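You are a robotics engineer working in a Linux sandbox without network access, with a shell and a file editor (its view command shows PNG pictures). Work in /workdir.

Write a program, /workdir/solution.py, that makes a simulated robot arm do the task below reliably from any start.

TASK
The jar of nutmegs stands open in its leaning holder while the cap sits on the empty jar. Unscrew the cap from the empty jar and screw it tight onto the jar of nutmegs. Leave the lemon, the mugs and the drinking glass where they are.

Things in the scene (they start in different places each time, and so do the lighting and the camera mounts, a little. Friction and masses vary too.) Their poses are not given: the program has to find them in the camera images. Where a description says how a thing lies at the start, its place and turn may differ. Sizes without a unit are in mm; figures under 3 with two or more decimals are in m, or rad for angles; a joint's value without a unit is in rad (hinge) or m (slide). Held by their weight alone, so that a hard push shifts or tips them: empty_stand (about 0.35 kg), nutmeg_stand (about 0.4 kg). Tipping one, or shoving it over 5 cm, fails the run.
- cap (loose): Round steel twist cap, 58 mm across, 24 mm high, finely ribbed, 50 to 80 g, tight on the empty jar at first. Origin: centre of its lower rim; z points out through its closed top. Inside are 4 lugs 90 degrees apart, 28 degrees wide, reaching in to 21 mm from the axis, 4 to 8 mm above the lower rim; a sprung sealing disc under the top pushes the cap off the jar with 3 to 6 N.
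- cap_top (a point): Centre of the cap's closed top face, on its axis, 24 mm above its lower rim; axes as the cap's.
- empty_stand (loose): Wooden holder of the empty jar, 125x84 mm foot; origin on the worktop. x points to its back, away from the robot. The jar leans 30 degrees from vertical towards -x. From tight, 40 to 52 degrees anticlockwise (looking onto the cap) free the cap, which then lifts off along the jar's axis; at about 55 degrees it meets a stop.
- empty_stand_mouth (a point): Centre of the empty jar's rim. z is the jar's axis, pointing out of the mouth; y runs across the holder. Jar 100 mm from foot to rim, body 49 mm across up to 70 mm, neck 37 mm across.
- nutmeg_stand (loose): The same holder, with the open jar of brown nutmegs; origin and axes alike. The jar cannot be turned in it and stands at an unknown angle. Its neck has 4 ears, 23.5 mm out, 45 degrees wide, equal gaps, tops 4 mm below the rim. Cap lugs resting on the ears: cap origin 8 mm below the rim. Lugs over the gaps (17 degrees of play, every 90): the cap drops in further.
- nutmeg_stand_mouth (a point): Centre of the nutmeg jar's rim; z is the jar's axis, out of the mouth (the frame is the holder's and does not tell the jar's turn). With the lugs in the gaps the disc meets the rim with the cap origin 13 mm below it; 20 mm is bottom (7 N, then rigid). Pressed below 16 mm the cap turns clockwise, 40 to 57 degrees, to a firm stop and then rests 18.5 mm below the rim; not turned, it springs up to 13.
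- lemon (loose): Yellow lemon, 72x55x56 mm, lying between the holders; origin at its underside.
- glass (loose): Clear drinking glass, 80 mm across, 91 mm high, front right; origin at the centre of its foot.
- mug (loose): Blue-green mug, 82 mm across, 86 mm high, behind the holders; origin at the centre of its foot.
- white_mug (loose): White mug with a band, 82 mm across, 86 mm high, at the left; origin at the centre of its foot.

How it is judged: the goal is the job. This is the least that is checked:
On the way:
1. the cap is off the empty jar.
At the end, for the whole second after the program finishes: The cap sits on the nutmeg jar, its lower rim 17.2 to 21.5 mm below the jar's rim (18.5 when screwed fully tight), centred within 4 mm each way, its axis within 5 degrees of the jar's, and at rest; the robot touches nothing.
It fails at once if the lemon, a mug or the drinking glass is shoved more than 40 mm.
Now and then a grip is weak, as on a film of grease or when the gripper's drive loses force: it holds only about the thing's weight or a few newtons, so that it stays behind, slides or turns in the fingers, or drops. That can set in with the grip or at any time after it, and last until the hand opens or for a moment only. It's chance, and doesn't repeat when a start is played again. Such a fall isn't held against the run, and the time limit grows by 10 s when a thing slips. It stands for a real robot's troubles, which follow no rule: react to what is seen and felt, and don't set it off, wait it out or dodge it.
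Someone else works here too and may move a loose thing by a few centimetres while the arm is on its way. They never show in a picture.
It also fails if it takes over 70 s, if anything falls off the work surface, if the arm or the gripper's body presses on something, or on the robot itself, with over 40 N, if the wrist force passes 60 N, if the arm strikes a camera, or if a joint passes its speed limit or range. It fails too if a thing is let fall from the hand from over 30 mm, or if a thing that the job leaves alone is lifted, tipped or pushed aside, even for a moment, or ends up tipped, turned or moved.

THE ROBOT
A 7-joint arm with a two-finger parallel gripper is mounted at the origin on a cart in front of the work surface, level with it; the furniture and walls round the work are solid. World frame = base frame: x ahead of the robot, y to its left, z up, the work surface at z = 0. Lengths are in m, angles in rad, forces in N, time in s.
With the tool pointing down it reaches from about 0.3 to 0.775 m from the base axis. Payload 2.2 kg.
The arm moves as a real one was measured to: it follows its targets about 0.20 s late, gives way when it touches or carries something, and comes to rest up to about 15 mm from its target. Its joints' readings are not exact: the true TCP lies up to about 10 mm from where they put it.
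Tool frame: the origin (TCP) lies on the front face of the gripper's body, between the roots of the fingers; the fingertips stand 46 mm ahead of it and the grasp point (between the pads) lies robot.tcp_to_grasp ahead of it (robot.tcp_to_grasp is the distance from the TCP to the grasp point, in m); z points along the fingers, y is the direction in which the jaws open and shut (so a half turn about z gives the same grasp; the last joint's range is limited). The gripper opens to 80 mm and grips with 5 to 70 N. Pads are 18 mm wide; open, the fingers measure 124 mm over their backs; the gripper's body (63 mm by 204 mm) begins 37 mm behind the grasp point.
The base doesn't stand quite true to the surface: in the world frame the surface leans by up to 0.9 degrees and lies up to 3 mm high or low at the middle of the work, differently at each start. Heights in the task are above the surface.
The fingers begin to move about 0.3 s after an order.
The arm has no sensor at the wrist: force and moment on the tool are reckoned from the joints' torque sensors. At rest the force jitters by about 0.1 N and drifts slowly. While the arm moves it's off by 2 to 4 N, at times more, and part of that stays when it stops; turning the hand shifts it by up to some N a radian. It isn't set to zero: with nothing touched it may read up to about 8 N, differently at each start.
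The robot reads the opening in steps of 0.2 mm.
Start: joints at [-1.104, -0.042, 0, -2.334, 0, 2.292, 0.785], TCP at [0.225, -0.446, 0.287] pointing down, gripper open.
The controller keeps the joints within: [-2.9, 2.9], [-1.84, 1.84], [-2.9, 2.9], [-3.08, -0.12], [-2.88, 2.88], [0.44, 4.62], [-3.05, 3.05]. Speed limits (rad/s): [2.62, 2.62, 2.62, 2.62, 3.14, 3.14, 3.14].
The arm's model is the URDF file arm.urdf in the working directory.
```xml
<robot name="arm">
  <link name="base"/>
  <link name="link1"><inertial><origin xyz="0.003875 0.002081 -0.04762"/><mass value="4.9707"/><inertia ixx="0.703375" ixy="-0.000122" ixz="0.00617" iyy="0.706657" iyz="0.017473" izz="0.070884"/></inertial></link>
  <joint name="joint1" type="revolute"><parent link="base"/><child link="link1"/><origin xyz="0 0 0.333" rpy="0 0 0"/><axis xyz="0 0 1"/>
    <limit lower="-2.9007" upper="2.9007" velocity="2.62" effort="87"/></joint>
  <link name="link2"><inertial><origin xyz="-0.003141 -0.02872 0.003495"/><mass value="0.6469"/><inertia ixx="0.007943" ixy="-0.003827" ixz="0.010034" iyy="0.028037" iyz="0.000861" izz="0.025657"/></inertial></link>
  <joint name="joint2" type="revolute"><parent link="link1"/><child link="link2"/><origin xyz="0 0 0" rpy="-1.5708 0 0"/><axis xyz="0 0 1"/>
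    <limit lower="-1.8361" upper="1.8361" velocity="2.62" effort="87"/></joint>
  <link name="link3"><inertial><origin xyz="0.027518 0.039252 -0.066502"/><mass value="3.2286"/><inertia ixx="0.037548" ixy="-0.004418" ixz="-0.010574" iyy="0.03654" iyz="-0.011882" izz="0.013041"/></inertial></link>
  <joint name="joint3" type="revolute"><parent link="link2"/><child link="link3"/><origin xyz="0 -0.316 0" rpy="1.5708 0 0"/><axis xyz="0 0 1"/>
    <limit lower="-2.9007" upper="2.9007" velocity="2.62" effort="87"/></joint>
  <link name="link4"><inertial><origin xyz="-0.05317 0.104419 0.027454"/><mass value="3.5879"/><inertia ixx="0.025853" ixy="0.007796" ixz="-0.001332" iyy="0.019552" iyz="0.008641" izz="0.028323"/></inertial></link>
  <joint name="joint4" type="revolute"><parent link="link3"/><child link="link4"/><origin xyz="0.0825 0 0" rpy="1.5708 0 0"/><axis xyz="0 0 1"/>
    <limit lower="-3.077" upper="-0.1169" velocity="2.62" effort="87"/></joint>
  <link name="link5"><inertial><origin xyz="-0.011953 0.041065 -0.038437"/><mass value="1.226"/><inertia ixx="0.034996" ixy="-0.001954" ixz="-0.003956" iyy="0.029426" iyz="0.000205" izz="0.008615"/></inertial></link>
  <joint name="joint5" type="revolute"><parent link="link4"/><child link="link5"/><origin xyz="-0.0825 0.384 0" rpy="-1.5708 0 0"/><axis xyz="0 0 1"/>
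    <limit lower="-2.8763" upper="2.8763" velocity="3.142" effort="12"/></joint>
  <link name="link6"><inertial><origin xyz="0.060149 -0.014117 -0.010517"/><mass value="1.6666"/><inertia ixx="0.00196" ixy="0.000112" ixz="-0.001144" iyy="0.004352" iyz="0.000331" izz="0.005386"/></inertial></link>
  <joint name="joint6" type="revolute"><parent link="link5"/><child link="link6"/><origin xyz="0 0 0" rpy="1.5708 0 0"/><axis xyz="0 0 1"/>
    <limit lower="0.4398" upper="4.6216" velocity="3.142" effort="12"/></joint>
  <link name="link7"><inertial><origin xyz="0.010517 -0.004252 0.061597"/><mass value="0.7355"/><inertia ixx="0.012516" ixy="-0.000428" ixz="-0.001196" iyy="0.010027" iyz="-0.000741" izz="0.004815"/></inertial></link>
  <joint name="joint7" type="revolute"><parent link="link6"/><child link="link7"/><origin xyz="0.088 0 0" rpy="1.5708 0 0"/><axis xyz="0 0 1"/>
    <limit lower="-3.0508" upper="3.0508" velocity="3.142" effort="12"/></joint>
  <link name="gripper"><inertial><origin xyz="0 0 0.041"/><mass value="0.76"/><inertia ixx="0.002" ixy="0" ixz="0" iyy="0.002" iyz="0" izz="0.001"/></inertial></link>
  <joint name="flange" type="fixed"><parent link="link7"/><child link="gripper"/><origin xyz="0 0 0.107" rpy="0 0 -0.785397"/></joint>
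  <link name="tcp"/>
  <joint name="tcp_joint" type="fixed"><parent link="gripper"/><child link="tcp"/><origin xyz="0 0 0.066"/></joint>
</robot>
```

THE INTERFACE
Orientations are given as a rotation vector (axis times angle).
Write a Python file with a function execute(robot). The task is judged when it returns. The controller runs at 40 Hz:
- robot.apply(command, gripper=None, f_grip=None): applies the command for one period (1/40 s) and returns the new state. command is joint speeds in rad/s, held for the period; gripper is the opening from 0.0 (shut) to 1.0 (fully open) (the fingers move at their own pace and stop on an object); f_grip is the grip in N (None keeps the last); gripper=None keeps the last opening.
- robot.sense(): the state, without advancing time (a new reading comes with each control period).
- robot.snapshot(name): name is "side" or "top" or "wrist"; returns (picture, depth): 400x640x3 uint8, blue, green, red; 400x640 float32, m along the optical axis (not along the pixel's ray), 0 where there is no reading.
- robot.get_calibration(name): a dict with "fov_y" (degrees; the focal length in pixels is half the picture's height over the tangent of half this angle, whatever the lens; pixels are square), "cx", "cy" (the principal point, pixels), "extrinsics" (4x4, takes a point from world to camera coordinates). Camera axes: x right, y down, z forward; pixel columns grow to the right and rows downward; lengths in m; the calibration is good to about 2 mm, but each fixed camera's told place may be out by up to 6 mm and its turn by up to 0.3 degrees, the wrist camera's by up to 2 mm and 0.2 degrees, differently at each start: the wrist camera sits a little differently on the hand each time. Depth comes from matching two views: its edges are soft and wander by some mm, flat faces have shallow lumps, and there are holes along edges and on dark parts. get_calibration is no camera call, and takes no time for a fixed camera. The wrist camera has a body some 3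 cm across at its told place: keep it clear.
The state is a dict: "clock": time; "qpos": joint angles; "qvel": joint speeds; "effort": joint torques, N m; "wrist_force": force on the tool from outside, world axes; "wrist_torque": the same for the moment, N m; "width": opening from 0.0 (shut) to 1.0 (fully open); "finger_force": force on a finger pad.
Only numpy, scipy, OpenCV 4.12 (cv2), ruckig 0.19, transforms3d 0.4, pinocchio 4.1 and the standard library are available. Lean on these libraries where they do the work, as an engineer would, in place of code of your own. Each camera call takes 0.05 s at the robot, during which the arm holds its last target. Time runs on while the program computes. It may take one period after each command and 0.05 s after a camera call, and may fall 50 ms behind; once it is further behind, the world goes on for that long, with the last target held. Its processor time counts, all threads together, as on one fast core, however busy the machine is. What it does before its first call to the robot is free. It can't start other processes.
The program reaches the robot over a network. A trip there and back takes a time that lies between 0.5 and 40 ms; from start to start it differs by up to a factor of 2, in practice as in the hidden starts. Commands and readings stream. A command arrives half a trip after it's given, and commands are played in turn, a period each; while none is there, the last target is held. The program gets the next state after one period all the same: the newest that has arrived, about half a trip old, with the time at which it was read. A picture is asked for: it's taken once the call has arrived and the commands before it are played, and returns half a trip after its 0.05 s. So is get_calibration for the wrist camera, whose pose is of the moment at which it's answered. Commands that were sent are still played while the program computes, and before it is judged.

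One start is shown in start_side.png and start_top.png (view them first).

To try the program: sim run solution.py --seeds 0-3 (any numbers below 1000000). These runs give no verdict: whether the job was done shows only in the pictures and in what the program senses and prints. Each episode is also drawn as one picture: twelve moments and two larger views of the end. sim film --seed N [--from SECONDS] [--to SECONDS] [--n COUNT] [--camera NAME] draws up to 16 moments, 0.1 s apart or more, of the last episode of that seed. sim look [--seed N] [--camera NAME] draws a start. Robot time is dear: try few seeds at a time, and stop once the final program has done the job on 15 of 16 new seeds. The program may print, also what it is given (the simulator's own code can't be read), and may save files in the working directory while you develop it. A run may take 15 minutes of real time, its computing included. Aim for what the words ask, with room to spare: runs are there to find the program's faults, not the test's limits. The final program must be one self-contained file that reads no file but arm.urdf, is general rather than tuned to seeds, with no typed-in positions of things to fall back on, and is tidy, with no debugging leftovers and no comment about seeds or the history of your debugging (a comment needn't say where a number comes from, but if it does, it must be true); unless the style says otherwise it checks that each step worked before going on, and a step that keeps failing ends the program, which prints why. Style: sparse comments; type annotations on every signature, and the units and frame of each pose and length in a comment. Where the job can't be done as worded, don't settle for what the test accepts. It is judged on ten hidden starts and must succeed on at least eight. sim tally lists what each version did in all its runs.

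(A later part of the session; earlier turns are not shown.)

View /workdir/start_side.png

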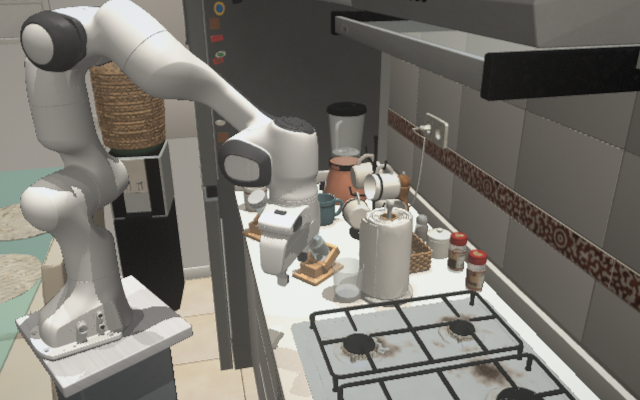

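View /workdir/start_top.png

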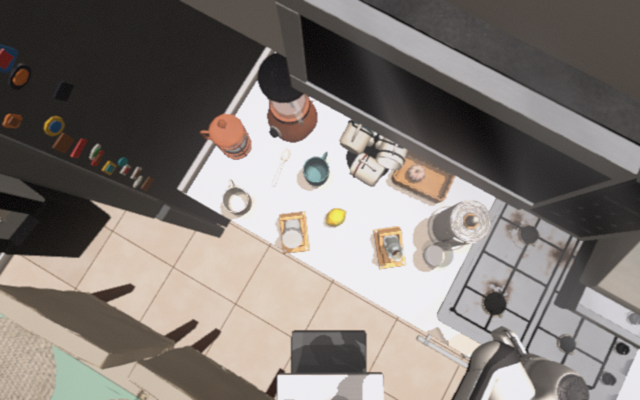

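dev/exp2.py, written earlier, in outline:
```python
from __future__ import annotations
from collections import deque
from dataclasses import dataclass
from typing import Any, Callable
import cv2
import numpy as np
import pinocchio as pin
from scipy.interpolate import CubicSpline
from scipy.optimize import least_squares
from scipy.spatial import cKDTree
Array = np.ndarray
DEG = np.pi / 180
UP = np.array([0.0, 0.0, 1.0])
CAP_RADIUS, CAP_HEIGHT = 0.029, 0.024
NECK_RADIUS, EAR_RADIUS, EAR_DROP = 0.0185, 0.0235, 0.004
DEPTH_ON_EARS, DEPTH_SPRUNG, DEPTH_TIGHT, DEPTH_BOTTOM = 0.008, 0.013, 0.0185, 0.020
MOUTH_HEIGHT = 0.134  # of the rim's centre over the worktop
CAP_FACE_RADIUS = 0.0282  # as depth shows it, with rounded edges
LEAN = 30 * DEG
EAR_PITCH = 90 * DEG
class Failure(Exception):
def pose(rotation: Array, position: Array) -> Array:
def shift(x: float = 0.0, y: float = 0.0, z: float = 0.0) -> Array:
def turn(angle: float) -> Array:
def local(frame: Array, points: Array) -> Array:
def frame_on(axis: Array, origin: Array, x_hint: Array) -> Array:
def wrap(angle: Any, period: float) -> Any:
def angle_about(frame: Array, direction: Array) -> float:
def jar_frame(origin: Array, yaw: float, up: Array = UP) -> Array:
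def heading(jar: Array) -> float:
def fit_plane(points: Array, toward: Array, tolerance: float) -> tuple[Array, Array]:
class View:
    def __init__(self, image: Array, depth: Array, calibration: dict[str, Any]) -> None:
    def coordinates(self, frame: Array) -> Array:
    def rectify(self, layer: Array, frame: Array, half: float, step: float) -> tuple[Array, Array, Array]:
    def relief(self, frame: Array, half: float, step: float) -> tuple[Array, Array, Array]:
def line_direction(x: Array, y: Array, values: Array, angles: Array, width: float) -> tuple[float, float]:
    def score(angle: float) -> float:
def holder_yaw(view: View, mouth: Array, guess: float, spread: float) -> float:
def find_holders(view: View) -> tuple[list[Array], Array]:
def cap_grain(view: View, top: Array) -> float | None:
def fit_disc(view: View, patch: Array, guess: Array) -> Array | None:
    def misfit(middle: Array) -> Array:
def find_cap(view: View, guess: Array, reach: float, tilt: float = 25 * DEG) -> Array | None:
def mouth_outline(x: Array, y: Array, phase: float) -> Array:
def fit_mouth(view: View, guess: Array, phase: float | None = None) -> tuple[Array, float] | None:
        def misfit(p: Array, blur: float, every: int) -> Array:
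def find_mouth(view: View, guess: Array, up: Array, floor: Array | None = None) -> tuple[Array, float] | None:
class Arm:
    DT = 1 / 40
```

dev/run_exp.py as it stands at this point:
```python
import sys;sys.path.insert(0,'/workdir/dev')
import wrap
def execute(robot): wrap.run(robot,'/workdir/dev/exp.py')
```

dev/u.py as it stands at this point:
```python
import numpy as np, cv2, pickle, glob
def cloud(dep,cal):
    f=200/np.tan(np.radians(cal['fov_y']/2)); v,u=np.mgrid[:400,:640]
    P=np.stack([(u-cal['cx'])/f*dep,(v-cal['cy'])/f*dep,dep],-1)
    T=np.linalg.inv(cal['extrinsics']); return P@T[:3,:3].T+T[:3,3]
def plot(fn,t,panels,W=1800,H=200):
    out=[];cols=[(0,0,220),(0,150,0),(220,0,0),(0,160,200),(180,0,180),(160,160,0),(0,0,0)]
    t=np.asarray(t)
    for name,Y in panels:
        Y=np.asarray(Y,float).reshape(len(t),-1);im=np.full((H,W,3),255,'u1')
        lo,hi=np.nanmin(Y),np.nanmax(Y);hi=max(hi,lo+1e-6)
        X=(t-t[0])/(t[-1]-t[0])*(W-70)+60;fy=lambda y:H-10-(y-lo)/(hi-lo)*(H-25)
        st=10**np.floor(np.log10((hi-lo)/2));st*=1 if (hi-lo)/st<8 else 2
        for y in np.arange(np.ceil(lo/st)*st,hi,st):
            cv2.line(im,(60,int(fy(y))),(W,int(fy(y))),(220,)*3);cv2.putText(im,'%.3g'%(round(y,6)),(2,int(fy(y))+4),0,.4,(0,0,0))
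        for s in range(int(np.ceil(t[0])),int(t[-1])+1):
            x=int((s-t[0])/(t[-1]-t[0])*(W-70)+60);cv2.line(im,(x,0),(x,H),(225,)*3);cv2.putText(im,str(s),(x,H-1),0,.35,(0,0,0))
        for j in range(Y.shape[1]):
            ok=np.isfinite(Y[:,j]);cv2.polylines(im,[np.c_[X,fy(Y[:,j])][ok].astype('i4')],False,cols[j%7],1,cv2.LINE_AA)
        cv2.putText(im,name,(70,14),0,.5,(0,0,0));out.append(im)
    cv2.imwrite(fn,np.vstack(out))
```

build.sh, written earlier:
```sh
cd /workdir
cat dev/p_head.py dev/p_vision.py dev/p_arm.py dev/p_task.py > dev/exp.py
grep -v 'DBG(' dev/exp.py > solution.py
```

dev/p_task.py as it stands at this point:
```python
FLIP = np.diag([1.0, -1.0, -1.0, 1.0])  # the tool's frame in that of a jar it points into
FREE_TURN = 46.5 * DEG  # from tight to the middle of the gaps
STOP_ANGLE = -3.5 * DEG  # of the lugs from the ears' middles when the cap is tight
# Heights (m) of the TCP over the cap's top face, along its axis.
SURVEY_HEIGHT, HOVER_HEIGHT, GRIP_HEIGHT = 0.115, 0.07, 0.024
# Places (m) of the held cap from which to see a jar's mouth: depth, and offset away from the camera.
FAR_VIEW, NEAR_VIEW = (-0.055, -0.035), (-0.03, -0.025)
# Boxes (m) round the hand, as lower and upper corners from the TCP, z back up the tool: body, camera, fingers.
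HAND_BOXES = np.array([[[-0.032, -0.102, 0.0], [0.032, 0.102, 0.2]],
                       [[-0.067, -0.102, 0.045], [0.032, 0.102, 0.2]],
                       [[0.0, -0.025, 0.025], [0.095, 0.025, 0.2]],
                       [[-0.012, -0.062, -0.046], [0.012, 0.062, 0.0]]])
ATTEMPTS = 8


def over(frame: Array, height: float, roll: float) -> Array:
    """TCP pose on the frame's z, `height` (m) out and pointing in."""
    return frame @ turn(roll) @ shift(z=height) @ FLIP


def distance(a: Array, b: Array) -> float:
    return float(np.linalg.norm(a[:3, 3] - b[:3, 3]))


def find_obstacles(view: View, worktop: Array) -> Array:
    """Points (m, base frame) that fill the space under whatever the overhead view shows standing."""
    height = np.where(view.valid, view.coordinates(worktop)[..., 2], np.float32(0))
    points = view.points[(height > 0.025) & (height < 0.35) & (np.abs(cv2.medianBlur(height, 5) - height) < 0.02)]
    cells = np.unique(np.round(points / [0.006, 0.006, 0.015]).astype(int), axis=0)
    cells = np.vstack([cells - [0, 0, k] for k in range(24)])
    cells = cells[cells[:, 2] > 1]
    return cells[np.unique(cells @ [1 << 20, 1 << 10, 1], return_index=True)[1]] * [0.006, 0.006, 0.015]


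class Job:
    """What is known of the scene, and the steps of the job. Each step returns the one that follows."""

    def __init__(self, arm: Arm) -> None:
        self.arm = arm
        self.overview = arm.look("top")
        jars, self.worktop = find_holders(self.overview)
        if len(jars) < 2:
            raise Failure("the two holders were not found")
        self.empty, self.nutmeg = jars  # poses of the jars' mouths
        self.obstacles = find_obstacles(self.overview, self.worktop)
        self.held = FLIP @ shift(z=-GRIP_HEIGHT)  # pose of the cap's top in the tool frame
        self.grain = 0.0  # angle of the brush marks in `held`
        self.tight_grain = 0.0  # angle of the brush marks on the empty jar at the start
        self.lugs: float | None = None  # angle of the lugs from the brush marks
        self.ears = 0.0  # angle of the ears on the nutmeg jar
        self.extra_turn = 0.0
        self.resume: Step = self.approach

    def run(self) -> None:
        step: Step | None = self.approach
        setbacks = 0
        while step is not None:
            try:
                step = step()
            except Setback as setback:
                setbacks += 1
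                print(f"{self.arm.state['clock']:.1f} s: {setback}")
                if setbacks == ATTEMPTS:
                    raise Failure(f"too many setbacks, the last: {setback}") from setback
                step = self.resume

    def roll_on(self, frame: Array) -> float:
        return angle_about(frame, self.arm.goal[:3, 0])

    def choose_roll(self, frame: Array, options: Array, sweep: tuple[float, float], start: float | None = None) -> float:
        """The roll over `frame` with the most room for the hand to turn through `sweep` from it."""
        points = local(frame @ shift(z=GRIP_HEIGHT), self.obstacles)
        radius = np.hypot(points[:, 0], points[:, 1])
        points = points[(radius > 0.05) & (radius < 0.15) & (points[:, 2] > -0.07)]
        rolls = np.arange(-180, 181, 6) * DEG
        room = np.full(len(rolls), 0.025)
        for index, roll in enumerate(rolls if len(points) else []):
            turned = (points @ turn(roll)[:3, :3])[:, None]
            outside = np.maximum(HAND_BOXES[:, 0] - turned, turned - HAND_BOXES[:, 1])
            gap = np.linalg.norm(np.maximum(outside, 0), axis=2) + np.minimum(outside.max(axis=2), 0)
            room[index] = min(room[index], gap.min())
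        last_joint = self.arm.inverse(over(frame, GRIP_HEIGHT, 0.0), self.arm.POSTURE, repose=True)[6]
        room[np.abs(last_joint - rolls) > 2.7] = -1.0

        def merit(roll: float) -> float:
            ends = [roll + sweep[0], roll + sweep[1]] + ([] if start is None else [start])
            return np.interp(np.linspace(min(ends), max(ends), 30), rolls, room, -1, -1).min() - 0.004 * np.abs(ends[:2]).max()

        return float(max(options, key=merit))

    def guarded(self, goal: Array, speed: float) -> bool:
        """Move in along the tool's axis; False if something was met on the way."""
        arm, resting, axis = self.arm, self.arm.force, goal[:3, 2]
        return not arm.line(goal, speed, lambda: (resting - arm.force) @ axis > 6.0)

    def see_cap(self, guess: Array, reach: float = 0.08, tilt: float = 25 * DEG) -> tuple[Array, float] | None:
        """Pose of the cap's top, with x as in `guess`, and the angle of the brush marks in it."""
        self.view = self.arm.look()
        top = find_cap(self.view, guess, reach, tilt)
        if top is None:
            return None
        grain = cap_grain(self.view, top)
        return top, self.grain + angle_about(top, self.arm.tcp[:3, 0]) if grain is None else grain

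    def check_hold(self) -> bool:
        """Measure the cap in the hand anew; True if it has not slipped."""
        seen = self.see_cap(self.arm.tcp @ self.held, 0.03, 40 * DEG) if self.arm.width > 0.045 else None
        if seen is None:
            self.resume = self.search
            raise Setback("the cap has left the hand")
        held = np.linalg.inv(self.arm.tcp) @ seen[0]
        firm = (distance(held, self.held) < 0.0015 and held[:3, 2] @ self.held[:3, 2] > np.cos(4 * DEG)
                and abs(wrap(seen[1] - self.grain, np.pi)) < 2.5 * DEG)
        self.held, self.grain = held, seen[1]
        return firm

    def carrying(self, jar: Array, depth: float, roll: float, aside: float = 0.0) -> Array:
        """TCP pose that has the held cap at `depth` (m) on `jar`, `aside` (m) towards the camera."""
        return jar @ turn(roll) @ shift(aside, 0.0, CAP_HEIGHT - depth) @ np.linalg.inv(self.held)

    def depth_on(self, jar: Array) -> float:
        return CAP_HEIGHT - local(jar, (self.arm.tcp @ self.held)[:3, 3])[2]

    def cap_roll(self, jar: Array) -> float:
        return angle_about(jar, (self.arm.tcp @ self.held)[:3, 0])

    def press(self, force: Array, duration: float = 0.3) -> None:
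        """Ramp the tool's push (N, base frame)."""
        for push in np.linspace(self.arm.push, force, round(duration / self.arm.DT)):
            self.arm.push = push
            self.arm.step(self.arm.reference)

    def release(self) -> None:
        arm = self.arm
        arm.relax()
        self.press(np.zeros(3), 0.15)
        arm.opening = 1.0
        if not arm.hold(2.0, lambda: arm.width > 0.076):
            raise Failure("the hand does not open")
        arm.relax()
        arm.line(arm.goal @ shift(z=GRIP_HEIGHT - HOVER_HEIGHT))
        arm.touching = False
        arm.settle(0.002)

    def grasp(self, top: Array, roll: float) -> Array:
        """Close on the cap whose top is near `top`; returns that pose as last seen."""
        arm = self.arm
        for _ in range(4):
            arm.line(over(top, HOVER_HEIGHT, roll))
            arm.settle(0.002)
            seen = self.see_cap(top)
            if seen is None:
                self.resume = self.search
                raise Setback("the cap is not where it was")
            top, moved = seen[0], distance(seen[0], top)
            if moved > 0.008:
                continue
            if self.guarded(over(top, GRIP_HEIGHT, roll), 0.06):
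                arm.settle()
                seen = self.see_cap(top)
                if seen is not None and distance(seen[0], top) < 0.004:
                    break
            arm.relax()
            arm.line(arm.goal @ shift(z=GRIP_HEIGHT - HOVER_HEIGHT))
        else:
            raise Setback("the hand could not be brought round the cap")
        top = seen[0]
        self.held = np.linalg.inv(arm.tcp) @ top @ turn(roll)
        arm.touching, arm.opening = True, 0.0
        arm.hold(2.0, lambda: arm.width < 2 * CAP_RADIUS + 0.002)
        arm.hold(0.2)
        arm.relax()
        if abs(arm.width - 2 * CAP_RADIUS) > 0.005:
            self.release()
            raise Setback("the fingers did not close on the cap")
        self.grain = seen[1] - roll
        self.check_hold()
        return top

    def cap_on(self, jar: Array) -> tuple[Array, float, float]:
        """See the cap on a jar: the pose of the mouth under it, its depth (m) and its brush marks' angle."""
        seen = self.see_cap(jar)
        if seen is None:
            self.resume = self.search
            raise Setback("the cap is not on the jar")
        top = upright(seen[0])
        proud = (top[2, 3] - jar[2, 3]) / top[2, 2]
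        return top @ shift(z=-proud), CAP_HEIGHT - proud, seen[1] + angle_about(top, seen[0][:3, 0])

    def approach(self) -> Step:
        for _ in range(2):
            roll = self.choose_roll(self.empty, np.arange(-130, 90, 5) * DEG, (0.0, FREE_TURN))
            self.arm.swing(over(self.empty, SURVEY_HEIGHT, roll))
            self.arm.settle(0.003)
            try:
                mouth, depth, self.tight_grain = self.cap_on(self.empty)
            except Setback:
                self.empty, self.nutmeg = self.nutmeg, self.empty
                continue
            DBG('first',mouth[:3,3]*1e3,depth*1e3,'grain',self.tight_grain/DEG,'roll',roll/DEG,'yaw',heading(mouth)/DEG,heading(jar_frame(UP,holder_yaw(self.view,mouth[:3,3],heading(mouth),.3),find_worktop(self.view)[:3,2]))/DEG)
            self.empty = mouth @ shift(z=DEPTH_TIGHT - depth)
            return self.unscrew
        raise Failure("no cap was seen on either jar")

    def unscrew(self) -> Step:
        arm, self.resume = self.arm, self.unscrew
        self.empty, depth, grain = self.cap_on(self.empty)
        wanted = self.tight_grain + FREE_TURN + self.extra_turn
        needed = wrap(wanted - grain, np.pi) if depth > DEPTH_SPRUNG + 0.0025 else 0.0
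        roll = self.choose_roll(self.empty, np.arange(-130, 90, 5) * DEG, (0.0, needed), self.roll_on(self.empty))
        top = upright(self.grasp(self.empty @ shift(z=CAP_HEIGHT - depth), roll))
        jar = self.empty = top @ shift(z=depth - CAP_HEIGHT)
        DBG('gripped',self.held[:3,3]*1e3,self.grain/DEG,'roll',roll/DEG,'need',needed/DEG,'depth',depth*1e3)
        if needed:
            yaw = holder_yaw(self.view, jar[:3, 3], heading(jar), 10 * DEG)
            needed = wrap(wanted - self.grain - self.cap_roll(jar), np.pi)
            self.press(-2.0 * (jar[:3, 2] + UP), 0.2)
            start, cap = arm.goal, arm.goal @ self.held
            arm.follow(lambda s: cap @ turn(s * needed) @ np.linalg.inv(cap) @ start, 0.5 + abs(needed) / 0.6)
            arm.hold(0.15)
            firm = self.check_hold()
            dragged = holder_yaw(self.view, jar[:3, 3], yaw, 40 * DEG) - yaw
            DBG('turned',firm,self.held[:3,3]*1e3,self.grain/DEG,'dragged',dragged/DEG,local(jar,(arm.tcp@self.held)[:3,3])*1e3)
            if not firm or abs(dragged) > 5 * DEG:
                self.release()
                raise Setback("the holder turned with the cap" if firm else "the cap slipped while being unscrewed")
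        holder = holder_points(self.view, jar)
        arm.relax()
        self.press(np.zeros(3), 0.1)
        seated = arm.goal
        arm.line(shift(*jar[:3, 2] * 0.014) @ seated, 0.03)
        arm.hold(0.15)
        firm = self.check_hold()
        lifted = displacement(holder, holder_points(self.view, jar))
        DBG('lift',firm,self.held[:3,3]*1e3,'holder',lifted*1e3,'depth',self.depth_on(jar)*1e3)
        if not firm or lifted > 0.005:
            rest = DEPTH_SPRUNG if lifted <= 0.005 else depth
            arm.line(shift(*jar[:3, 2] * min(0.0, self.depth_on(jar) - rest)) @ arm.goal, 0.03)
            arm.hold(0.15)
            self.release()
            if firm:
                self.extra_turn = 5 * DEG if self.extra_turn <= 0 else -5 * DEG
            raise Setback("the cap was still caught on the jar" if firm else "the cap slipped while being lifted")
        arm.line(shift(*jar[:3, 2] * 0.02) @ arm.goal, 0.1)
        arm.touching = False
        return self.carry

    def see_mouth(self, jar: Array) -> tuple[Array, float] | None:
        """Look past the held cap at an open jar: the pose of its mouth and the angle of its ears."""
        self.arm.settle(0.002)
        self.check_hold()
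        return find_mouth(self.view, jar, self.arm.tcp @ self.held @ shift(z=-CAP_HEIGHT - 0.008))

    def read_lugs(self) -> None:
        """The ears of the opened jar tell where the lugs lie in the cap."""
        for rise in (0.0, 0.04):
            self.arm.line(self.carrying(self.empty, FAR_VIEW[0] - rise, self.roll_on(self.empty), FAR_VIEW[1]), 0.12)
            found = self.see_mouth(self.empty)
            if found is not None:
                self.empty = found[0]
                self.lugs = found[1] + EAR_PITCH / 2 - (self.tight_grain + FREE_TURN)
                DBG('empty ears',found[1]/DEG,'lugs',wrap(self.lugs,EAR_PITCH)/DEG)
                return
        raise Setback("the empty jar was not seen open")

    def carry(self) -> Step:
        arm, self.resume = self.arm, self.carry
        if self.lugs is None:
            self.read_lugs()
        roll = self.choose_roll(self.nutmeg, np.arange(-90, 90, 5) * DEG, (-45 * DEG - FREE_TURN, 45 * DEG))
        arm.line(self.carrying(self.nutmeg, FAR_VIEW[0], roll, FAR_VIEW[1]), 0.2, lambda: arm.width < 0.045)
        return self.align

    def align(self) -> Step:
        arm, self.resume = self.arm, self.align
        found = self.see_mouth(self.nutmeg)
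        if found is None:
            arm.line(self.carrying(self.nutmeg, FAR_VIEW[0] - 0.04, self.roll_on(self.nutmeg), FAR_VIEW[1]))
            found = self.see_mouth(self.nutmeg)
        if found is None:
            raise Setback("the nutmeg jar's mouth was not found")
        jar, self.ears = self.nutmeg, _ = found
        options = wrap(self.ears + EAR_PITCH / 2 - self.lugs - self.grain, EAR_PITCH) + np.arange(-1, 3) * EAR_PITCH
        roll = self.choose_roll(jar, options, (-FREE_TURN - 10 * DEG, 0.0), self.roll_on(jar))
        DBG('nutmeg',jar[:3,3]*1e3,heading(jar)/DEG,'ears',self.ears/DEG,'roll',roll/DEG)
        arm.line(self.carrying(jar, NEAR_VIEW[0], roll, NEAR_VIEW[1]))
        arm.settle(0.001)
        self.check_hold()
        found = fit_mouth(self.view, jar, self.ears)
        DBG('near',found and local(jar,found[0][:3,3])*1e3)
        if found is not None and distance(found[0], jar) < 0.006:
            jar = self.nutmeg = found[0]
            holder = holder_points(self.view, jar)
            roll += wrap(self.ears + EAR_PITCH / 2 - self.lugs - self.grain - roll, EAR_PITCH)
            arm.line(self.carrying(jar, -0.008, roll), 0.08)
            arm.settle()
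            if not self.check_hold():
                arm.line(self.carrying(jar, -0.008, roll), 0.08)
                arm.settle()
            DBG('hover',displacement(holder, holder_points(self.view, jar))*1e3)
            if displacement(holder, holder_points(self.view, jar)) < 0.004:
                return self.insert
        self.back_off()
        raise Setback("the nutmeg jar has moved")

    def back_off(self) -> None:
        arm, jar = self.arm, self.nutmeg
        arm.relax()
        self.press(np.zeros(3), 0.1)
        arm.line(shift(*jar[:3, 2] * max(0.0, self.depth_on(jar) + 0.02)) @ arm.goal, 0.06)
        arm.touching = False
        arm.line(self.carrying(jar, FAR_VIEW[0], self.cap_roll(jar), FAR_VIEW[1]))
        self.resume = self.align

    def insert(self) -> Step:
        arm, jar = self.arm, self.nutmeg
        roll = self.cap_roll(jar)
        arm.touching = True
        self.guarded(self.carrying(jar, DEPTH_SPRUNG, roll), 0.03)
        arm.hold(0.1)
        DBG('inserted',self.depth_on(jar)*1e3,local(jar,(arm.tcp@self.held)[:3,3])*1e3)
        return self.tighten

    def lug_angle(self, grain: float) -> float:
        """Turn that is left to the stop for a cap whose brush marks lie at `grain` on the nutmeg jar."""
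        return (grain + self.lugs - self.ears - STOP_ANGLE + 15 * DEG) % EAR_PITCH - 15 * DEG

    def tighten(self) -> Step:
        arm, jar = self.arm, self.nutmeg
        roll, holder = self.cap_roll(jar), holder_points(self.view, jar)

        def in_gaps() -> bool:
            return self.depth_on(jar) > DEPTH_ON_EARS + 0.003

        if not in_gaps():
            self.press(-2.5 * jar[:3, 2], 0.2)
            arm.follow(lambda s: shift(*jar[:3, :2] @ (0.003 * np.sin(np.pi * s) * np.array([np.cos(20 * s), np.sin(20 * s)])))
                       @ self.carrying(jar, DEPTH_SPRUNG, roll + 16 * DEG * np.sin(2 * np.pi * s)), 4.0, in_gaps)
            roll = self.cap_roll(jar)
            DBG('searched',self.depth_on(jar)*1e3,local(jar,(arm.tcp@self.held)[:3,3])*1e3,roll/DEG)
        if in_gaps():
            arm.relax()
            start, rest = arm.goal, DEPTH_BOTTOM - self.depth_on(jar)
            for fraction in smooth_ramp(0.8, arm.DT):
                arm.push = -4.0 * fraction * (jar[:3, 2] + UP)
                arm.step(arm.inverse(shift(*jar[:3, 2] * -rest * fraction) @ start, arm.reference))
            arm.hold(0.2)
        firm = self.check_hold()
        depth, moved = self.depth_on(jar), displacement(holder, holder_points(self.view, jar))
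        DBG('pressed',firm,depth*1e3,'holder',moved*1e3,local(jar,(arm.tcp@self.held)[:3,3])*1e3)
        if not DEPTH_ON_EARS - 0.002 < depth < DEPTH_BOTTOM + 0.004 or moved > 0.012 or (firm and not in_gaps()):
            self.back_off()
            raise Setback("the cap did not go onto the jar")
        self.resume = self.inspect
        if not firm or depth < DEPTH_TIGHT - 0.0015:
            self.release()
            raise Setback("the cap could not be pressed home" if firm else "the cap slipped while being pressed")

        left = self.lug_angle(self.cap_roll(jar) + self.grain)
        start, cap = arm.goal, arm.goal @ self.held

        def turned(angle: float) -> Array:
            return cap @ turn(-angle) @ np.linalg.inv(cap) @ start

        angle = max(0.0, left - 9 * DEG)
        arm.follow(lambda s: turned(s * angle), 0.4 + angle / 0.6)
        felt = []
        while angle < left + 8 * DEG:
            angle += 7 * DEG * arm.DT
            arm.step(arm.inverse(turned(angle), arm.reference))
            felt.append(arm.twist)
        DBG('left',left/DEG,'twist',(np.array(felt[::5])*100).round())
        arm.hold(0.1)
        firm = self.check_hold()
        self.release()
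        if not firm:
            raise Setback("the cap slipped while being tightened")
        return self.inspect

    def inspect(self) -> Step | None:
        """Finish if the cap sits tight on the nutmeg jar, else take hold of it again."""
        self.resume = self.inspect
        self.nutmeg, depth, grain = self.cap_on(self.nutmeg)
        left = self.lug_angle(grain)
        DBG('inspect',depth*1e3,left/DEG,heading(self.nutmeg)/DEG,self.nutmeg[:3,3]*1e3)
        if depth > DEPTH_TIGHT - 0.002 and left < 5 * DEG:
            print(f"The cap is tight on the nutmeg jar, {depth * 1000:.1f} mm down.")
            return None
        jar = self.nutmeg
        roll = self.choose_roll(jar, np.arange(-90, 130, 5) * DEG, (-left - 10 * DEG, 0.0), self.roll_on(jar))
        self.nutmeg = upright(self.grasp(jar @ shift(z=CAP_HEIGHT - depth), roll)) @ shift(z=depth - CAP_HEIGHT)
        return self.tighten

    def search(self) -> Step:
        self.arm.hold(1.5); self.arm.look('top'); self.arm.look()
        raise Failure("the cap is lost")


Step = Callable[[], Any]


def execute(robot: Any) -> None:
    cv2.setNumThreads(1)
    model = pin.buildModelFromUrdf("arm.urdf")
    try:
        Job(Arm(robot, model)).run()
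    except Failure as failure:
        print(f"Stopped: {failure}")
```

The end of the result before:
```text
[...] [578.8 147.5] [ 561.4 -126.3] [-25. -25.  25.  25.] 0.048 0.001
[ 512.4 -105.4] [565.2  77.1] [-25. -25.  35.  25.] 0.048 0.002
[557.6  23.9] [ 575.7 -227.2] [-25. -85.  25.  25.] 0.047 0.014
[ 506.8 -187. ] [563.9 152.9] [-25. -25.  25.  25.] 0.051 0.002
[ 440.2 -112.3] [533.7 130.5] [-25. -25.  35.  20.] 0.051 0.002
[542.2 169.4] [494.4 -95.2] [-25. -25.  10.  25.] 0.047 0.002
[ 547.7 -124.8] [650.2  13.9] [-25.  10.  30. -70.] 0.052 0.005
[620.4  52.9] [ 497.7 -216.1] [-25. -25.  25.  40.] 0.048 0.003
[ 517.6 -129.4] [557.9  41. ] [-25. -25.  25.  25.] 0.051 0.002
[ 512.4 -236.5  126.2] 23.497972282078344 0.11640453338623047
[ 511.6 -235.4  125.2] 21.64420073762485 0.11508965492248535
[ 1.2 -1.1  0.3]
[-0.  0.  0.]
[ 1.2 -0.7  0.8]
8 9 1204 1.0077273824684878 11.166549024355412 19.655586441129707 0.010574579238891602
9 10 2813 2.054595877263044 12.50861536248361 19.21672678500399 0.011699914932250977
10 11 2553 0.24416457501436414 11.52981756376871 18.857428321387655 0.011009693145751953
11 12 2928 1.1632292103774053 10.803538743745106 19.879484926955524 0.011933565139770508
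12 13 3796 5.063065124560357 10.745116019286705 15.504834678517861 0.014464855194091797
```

```bash
cd /workdir; sed -i 's/np.arange(-90, 90, 5) \* DEG, (-45 \* DEG - FREE_TURN, 45 \* DEG))/np.arange(-90, 90, 5) * DEG, (-FREE_TURN - 10 * DEG, 0.0))/' dev/p_task.py; sh dev/build.sh
sed 's/^        def merit(roll/        if room[10:-10].min()<.02 and sweep[0]==0: print((room[15:46]*1e3).round().astype(int))\n&/' dev/exp.py > dev/exp2.py; sed 's/from exp /from exp2 /' dev/t5.py | head -13 > dev/t6.py; python3 dev/t6.py | grep -v '\.'; sim run dev/run_exp.py --seeds 0-3
```

```text
[18 18 18 18 19 21 24 25 25 25 25 25 25 25 25 25 25 25 25 25 25 25 25 24 22 20 19 18 18 18 18]
[25 25 25 25 25 25 25 25 25 25 25 24 20 19 21 23 23 22 19 19 14 14 10 14 20 25 25 25 25 25 25]
[17 17 17 17 18 19 21 22 23 25 25 25 25 25 25 25 25 25 25 25 25 25 25 25 25 24 21 19 17 17 17]
[14 14 12 12 13 16 20 25 18 13  6  2  3  4  5  6  3  2  2  4  3  0 -2  3  7 14 22 25 25 24 23]
[25 25 25 23 25 25 25 25 24 25 25 25 25 25 23 13  9  9  9  9 11 10 10  9  9 11 16 24 25 25 25]
[25 25 25 25 25 25 25 25 25 25 25 25 25 25 25 25 25 25 25 25 25 25 25 25 25 25 25 25 25 25 25]
[25 25 25 25 25 25 25 25 25 25 25 25 25 25 25 25 25 25 25 25 25 25 25 25 25 25 25 25 25 25 25]
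[20 20 20 20 20 21 22 24 25 25 25 25 25 25 25 25 25 25 25 25 25 25 25 25 25 25 25 23 22 21 20]
[25 25 25 25 25 25 25 25 25 25 25 25 25 25 25 25 25 25 25 25 25 25 25 25 25 25 25 25 25 25 25]
[ 2  4  5  4  3  3  6 12 10  4  0  0 -3 -4 -6 -5 -4 -4 -5 -7 -8 -7 -6 -4  1 -2  6 16 21 24 22]
[20 20 20 21 21 22 23 24 25 25 25 25 25 25 25 25 25 25 25 25 25 25 25 24 22 21 21 20 20 20 20]
[18 19 21 24 25 25 25 25 25 25 25 25 25 25 25 25 25 25 25 25 25 25 24 21 19 18 18 18 18 18 18]
[22 22 22 22 22 23 24 24 25 25 25 25 25 25 25 25 25 25 25 25 25 25 25 25 25 25 25 25 23 22 22]
[25 25 25 25 24 21 21 24 25 25 23 21 17 11  9 16 24 25 25 25 25 25 25 25 25 25 25 25 25 25 25]
[17 16 16 16 16 16 18 20 22 24 25 25 25 25 25 25 25 25 25 25 25 25 25 25 24 21 19 18 18 18 17]
[19 20 22 25 25 25 25 25 25 25 25 25 25 25 25 25 25 25 25 25 25 25 23 21 19 18 18 18 18 18 19]
seed 0: ran (25.0 s, 0.74 s of it while the program computed)
  peaks (forces smoothed over 0.04 s; joint_speed as a share of its limit): {'wrist_N': 8.05, 'joint_speed': 0.62}
  printed:
     3.0 first [ 569.8 -221.7  139.1] 27.3 grain 1.5 roll -85.0 yaw 8.0 8.0
     6.4 gripped [ 0.1  1.  23.9] 82.5 roll -80.0 need 46.3 depth 18.4
     8.7 turned True [ 0.1  0.9 23.9] 82.5 dragged 0.0 [-1.1 -2.1  6.8]
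     9.8 lift True [ 0.1  0.9 23.9] holder 1.2 depth 4.3
     11.3 empty ears -21.3 lugs -24.3
     13.5 nutmeg [592.5  67.7 135.1] -14.1 ears 26.7 roll 13.5
     14.5 near [-0.6  0.3  0.1]
     15.6 hover 0.5
     16.7 inserted 12.9 [-0.5 -0.3 11.1]
     17.8 pressed True 20.4 holder 0.4 [-0.8 -0.2  3.6]
     21.8 left 48.5 twist [ 7. -5.  5.  8. 11. 14. 16. 16. 17. 17. 18. 19. 20. 21. 22. 24. 25. 26. 27. 28.]
     23.6 inspect 17.8 0.5 -22.0 [593.4  66.7 134.8]
    The cap is tight on the nutmeg jar, 17.8 mm down.
    LOG data/r_23393033.pkl
seed 1: ran (25.03 s, 0.68 s of it while the program computed)
  peaks (forces smoothed over 0.04 s; joint_speed as a share of its limit): {'wrist_N': 8.94, 'joint_speed': 0.57}
  printed:
     3.1 first [577.8 163.3 133.2] 17.5 grain 2.4 roll -25.0 yaw -3.8 -3.9
     6.4 gripped [-0.4 -0.9 24. ] 37.1 roll -35.0 need 46.7 depth 18.7
     8.7 turned True [-0.3 -1.  24. ] 37.1 dragged 0.0 [-0.1  0.8  5.1]
     9.8 lift True [-0.5 -1.1 24. ] holder 1.8 depth 6.0
     11.4 empty ears -20.5 lugs -24.4
     13.5 nutmeg [ 583.1 -106.7  129.7] 12.0 ears 4.9 roll 37.2
     14.5 near [-0.2  0.3  0.2]
     15.6 hover 1.0
     16.7 inserted 12.7 [-0.   0.1 11.3]
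     17.8 pressed True 19.9 holder 0.5 [0.  0.3 4.1]
     21.8 left 48.4 twist [ 8. -4.  6.  7.  8. 10. 14. 17. 17. 17. 17. 18. 20. 21. 21. 22. 23. 25. 27. 31.]
     23.6 inspect 16.7 2.2 3.5 [ 584.9 -104.6  129.8]
    The cap is tight on the nutmeg jar, 16.7 mm down.
    LOG data/r_23391736.pkl
seed 2: ran (26.12 s, 0.67 s of it while the program computed)
  peaks (forces smoothed over 0.04 s; joint_speed as a share of its limit): {'wrist_N': 7.74, 'joint_speed': 0.6}; upsets: ['nutmeg_stand was moved 19 mm at 13.7 s']
  printed:
     3.9 first [ 479.6 -208.6  135.6] 28.2 grain 1.1 roll -25.0 yaw -5.1 -5.0
     7.2 gripped [ 0.6  0.6 24.5] 26.6 roll -25.0 need 46.0 depth 18.4
     9.5 turned True [ 0.4  0.4 24.4] 26.2 dragged 0.0 [-0.8 -2.2  5.9]
     10.6 lift True [ 0.5  0.4 24.5] holder 1.6 depth 5.3
     12.1 empty ears -20.2 lugs -22.9
     14.5 nutmeg [565.  105.3 131.5] -12.4 ears -6.1 roll 35.1
     15.5 near [-0.9  0.1 -0.1]
     16.8 hover 0.1
     17.9 inserted 13.1 [-0.3 -0.  10.9]
     18.9 pressed True 20.6 holder 0.5 [-0.4  0.1  3.4]
     22.9 left 48.0 twist [ 9. -4.  6.  8.  9. 12. 15. 17. 18. 19. 19. 20. 20. 21. 22. 23. 25. 26. 28. 30.]
     24.8 inspect 17.7 3.6 -21.5 [566.1 103.8 131. ]
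    The cap is tight on the nutmeg jar, 17.7 mm down.
    LOG data/r_23393022.pkl
seed 3: ran (25.86 s, 0.68 s of it while the program computed)
  peaks (forces smoothed over 0.04 s; joint_speed as a share of its limit): {'wrist_N': 9.19, 'joint_speed': 0.56}; upsets: ['nutmeg_stand was moved 25 mm at 12.4 s']
  printed:
     2.9 first [527.4 108.6 134.5] 25.5 grain 1.0 roll -25.0 yaw -9.8 -10.4
     6.5 gripped [-0.2  0.4 23.8] 26.2 roll -25.0 need 46.3 depth 18.5
     8.8 turned True [-0.2  0.4 23.8] 26.2 dragged 0.0 [-0.4 -0.2  5.7]
     10.0 lift True [-0.2  0.4 23.8] holder 1.2 depth 5.3
     11.5 empty ears -22.0 lugs -24.5
     13.7 nutmeg [ 564.5 -175.3  124.6] 1.4 ears -12.6 roll 30.6
     15.4 near [ 0.3  0.9 -0.1]
     16.5 hover 0.7
     17.6 inserted 12.5 [-0.1  0.2 11.5]
     18.6 pressed True 19.7 holder 0.7 [-0.1  0.4  4.3]
     22.6 left 48.8 twist [ 8. -4.  6.  7.  8.  8. 11. 14. 16. 17. 18. 19. 20. 20. 21. 21. 21. 21. 22. 24.]
     24.5 inspect 17.1 0.5 -6.3 [ 566.7 -173.1  124.6]
    The cap is tight on the nutmeg jar, 17.1 mm down.
    LOG data/r_23392762.pkl
seed 0 drawn, picture: /workdir/pics/film_23_0.png
seed 1 drawn, picture: /workdir/pics/film_23_1.png
seed 2 drawn, picture: /workdir/pics/film_23_2.png
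seed 3 drawn, picture: /workdir/pics/film_23_3.png
4 run
```

```bash
cd /workdir; cat > dev/t7.py <<'E'
from u import *
from exp import *
import sys
m=pin.buildModelFromUrdf('arm.urdf');D=m.createData()
def fk(q):pin.framesForwardKinematics(m,D,q);return D.oMf[m.getFrameId('tcp')].homogeneous
np.set_printoptions(precision=1,suppress=True,linewidth=160)
for f in sys.argv[1:]:
  log,shots=pickle.load(open(f,'rb'));print(f)
  for n,(im,dep),cal,s in shots[1:]:
    v=View(im,dep,cal);T=fk(s['qpos'])@FLIP
    c=find_cap(v,T@shift(z=-.06),.09)
    if c is None: continue
    c=upright(c);w=find_worktop(v)
    mo=find_mouth(v,upright(T@shift(.035,0,-.103)),c@shift(z=-.032)) if s['width']<.9 else None
    hp=holder_points(v,c@shift(z=-.005))
    y=holder_yaw(v,c[:3,3],heading(c),.3)
    print('%5.1f cap'%s['clock'],c[:3,3]*1e3,'over top %.1f'%(local(w,c[:3,3])[2]*1e3),'tilt %.1f yaw %.1f holder %.1f grain %.1f'%(np.arccos(c[:3,2]@w[:3,2])/DEG,heading(c)/DEG,heading(jar_frame(UP,y,w[:3,2]))/DEG,cap_grain(v,c)/DEG),mo and ('mouth',mo[0][:3,3]*1e3,'%.1f'%(local(w,mo[0][:3,3])[2]*1e3),'%.1f'%(mo[1]/DEG)))
E
python3 dev/t7.py data/r_2339*; python3 dev/pl.py data/r_23391736.pkl 0 99
```

View /workdir/pics/b.png

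```text
data/r_23391736.pkl
  3.1 cap [574.5 163.5 138.9] over top 132.8 tilt 29.9 yaw -3.8 holder -3.9 grain 2.3 None
  3.2 cap [574.2 163.3 138.7] over top 132.7 tilt 29.8 yaw -3.7 holder -3.9 grain 2.3 None
  4.2 cap [573.9 163.1 138.5] over top 132.8 tilt 30.0 yaw -4.1 holder -3.3 grain 2.6 None
  5.5 cap [573.8 163.3 138.4] over top 132.9 tilt 29.9 yaw -3.7 holder -3.4 grain 2.2 None
  6.4 cap [574.1 163.7 138.4] over top 132.9 tilt 29.9 yaw -4.0 holder -3.3 grain 2.6 None
  8.7 cap [573.8 164.1 138.2] over top 133.4 tilt 30.0 yaw -4.0 holder -3.3 grain 49.1 None
  9.8 cap [566.9 164.2 149.1] over top 144.1 tilt 30.0 yaw -4.0 holder -3.3 grain 49.1 None
 11.4 cap [506.4 159.9 184.8] over top 179.2 tilt 29.9 yaw -3.9 holder -3.3 grain 49.1 ('mouth', array([579.4, 163.9, 132.3]), '127.2', '-20.7')
 13.5 cap [ 527.2 -124.5  188.5] over top 184.7 tilt 31.2 yaw 11.9 holder 10.1 grain 67.1 ('mouth', array([ 583.1, -106.7,  129.7]), '127.2', '5.0')
 14.5 cap [ 543.6 -130.8  167. ] over top 163.1 tilt 30.0 yaw 12.0 holder 11.7 grain 74.2 ('mouth', array([ 582.7, -106.5,  129.8]), '127.0', '5.0')
 15.6 cap [ 567.6 -109.4  157.6] over top 153.8 tilt 29.9 yaw 12.2 holder 11.8 grain 73.9 None
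 17.8 cap [ 580.8 -106.5  133.4] over top 130.1 tilt 29.8 yaw 12.0 holder 11.8 grain 73.9 None
 21.9 cap [ 582.2 -105.1  135.7] over top 131.9 tilt 30.7 yaw 11.1 holder 4.3 grain 19.5 None
 23.6 cap [ 581.4 -104.8  136.2] over top 132.7 tilt 29.9 yaw 3.5 holder 4.1 grain 28.1 None
data/r_23392762.pkl
  2.9 cap [528.2 108.4 133.2] over top 132.8 tilt 30.0 yaw -9.8 holder -10.4 grain 1.1 None
  3.0 cap [528.2 108.3 133.2] over top 132.9 tilt 29.9 yaw -9.9 holder -10.0 grain 1.1 None
  4.1 cap [527.9 109.  133.2] over top 133.0 tilt 29.9 yaw -9.9 holder -9.5 grain 1.1 None
  5.6 cap [527.6 109.1 133. ] over top 133.1 tilt 30.0 yaw -10.1 holder -9.8 grain 1.5 None
  6.5 cap [527.4 108.7 133. ] over top 133.1 tilt 30.0 yaw -10.0 holder -9.7 grain 1.5 None
  8.8 cap [527.2 109.1 133. ] over top 133.1 tilt 30.1 yaw -10.0 holder -9.8 grain 47.2 None
 10.0 cap [520.  109.9 143.9] over top 144.0 tilt 30.0 yaw -9.9 holder -9.7 grain 46.9 None
 11.5 cap [460.  107.7 178.8] over top 180.1 tilt 30.1 yaw -10.2 holder -9.0 grain 47.2 ('mouth', array([533. , 108.5, 127.5]), '127.3', '-22.0')
 13.7 cap [ 519.8 -186.2  192.5] over top 195.1 tilt 29.5 yaw 2.7 holder 1.9 grain -3.7 ('mouth', array([ 564.5, -175.4,  124.6]), '127.0', '-12.5')
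 15.4 cap [ 518.9 -188.8  160.6] over top 162.8 tilt 30.0 yaw 1.5 holder 15.7 grain 56.6 ('mouth', array([ 564.9, -174.4,  124.7]), '126.7', '-12.6')
 16.5 cap [ 548.8 -174.5  152. ] over top 153.2 tilt 29.9 yaw 1.6 holder 0.6 grain 57.0 None
 18.6 cap [ 562.6 -174.   128.2] over top 129.5 tilt 29.9 yaw 1.6 holder 1.2 grain 57.0 None
 22.8 cap [ 564.1 -172.8  130. ] over top 131.9 tilt 30.7 yaw 0.4 holder -5.7 grain 1.5 None
 24.5 cap [ 563.2 -172.7  130.5] over top 132.7 tilt 29.9 yaw -6.3 holder -6.0 grain 8.6 None
data/r_23393022.pkl
  3.9 cap [ 481.7 -208.5  131.9] over top 132.0 tilt 30.0 yaw -5.1 holder -5.0 grain 1.1 None
  4.0 cap [ 481.9 -208.   132. ] over top 132.0 tilt 30.0 yaw -5.2 holder -5.0 grain 1.5 None
  5.0 cap [ 482.1 -207.9  131.6] over top 132.0 tilt 30.0 yaw -5.2 holder -5.0 grain 1.5 None
  6.3 cap [ 482.8 -207.6  131.6] over top 132.0 tilt 30.1 yaw -5.2 holder -5.0 grain 1.1 None
  7.2 cap [ 482.4 -208.8  131.4] over top 132.0 tilt 30.0 yaw -5.1 holder -4.3 grain 0.8 None
  9.5 cap [ 481.7 -209.6  131.4] over top 132.0 tilt 30.0 yaw -5.0 holder -4.8 grain 47.2 None
 10.6 cap [ 474.8 -209.2  142.3] over top 142.8 tilt 29.9 yaw -5.2 holder -4.5 grain 46.5 None
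 12.1 cap [ 416.8 -214.1  178.9] over top 176.1 tilt 30.5 yaw -5.3 holder -6.6 grain 46.9 ('mouth', array([ 485.9, -210.4,  125.3]), '123.6', '-20.2')
 14.5 cap [490.2 107.1 188.9] over top 184.4 tilt 29.3 yaw -11.3 holder -12.4 grain 56.3 ('mouth', array([565. , 105.3, 131.5]), '126.4', '-6.2')
 15.5 cap [517.8 100.8 166.8] over top 162.5 tilt 29.9 yaw -12.6 holder -12.1 grain 61.5 ('mouth', array([564.3, 105.5, 130.9]), '126.2', '-6.8')
 16.8 cap [548.1 108.7 158.2] over top 153.5 tilt 29.9 yaw -12.4 holder -12.0 grain 61.9 None
 18.9 cap [562.3 106.1 133.7] over top 129.4 tilt 30.0 yaw -12.2 holder -11.9 grain 61.1 None
 23.1 cap [562.7 104.  135.1] over top 131.0 tilt 30.9 yaw -13.6 holder -21.5 grain 7.5 None
 24.8 cap [563.1 105.  136.4] over top 131.6 tilt 29.8 yaw -21.5 holder -21.4 grain 16.9 None
data/r_23393033.pkl
  3.0 cap [ 571.4 -221.5  136.2] over top 131.5 tilt 29.9 yaw 8.0 holder 8.0 grain 1.5 None
  3.2 cap [ 571.4 -221.4  136.2] over top 131.6 tilt 29.9 yaw 7.8 holder 8.3 grain 1.9 None
  4.2 cap [ 571.2 -221.   135.9] over top 131.5 tilt 29.8 yaw 8.2 holder 7.9 grain 1.1 None
  5.5 cap [ 571.8 -220.4  136. ] over top 131.7 tilt 30.0 yaw 8.0 holder 8.2 grain 1.5 None
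  6.4 cap [ 570.8 -221.2  135.8] over top 131.5 tilt 29.7 yaw 8.1 holder 8.4 grain 2.3 None
  8.7 cap [ 570.6 -222.8  136.6] over top 132.5 tilt 29.9 yaw 7.7 holder 8.5 grain 48.4 None
  9.8 cap [ 563.9 -224.1  147.5] over top 143.3 tilt 30.0 yaw 7.4 holder 8.7 grain 48.8 None
 11.3 cap [ 507.5 -209.2  184.7] over top 180.5 tilt 30.1 yaw 7.9 holder 7.2 grain 48.4 ('mouth', array([ 574.9, -220.9,  130.4]), '126.5', '-20.7')
 13.5 cap [534.2  68.3 190.8] over top 182.5 tilt 29.6 yaw -14.1 holder -14.9 grain -67.9 ('mouth', array([592.5,  67.7, 135.1]), '126.7', '27.3')
 14.5 cap [544.3  73.9 169.3] over top 161.0 tilt 29.9 yaw -14.2 holder -18.3 grain -84.0 ('mouth', array([592. ,  68.1, 134.8]), '126.3', '26.5')
 15.6 cap [576.3  71.8 162.1] over top 153.8 tilt 30.0 yaw -14.2 holder -13.9 grain -84.0 None
 17.8 cap [589.5  68.6 137.6] over top 129.6 tilt 29.9 yaw -14.0 holder -14.2 grain -84.0 None
 21.9 cap [590.   66.6 139.2] over top 131.5 tilt 30.6 yaw -15.3 holder -22.3 grain 40.9 None
 23.6 cap [590.5  67.9 140.2] over top 131.9 tilt 29.9 yaw -22.0 holder -22.1 grain 48.0 None
```

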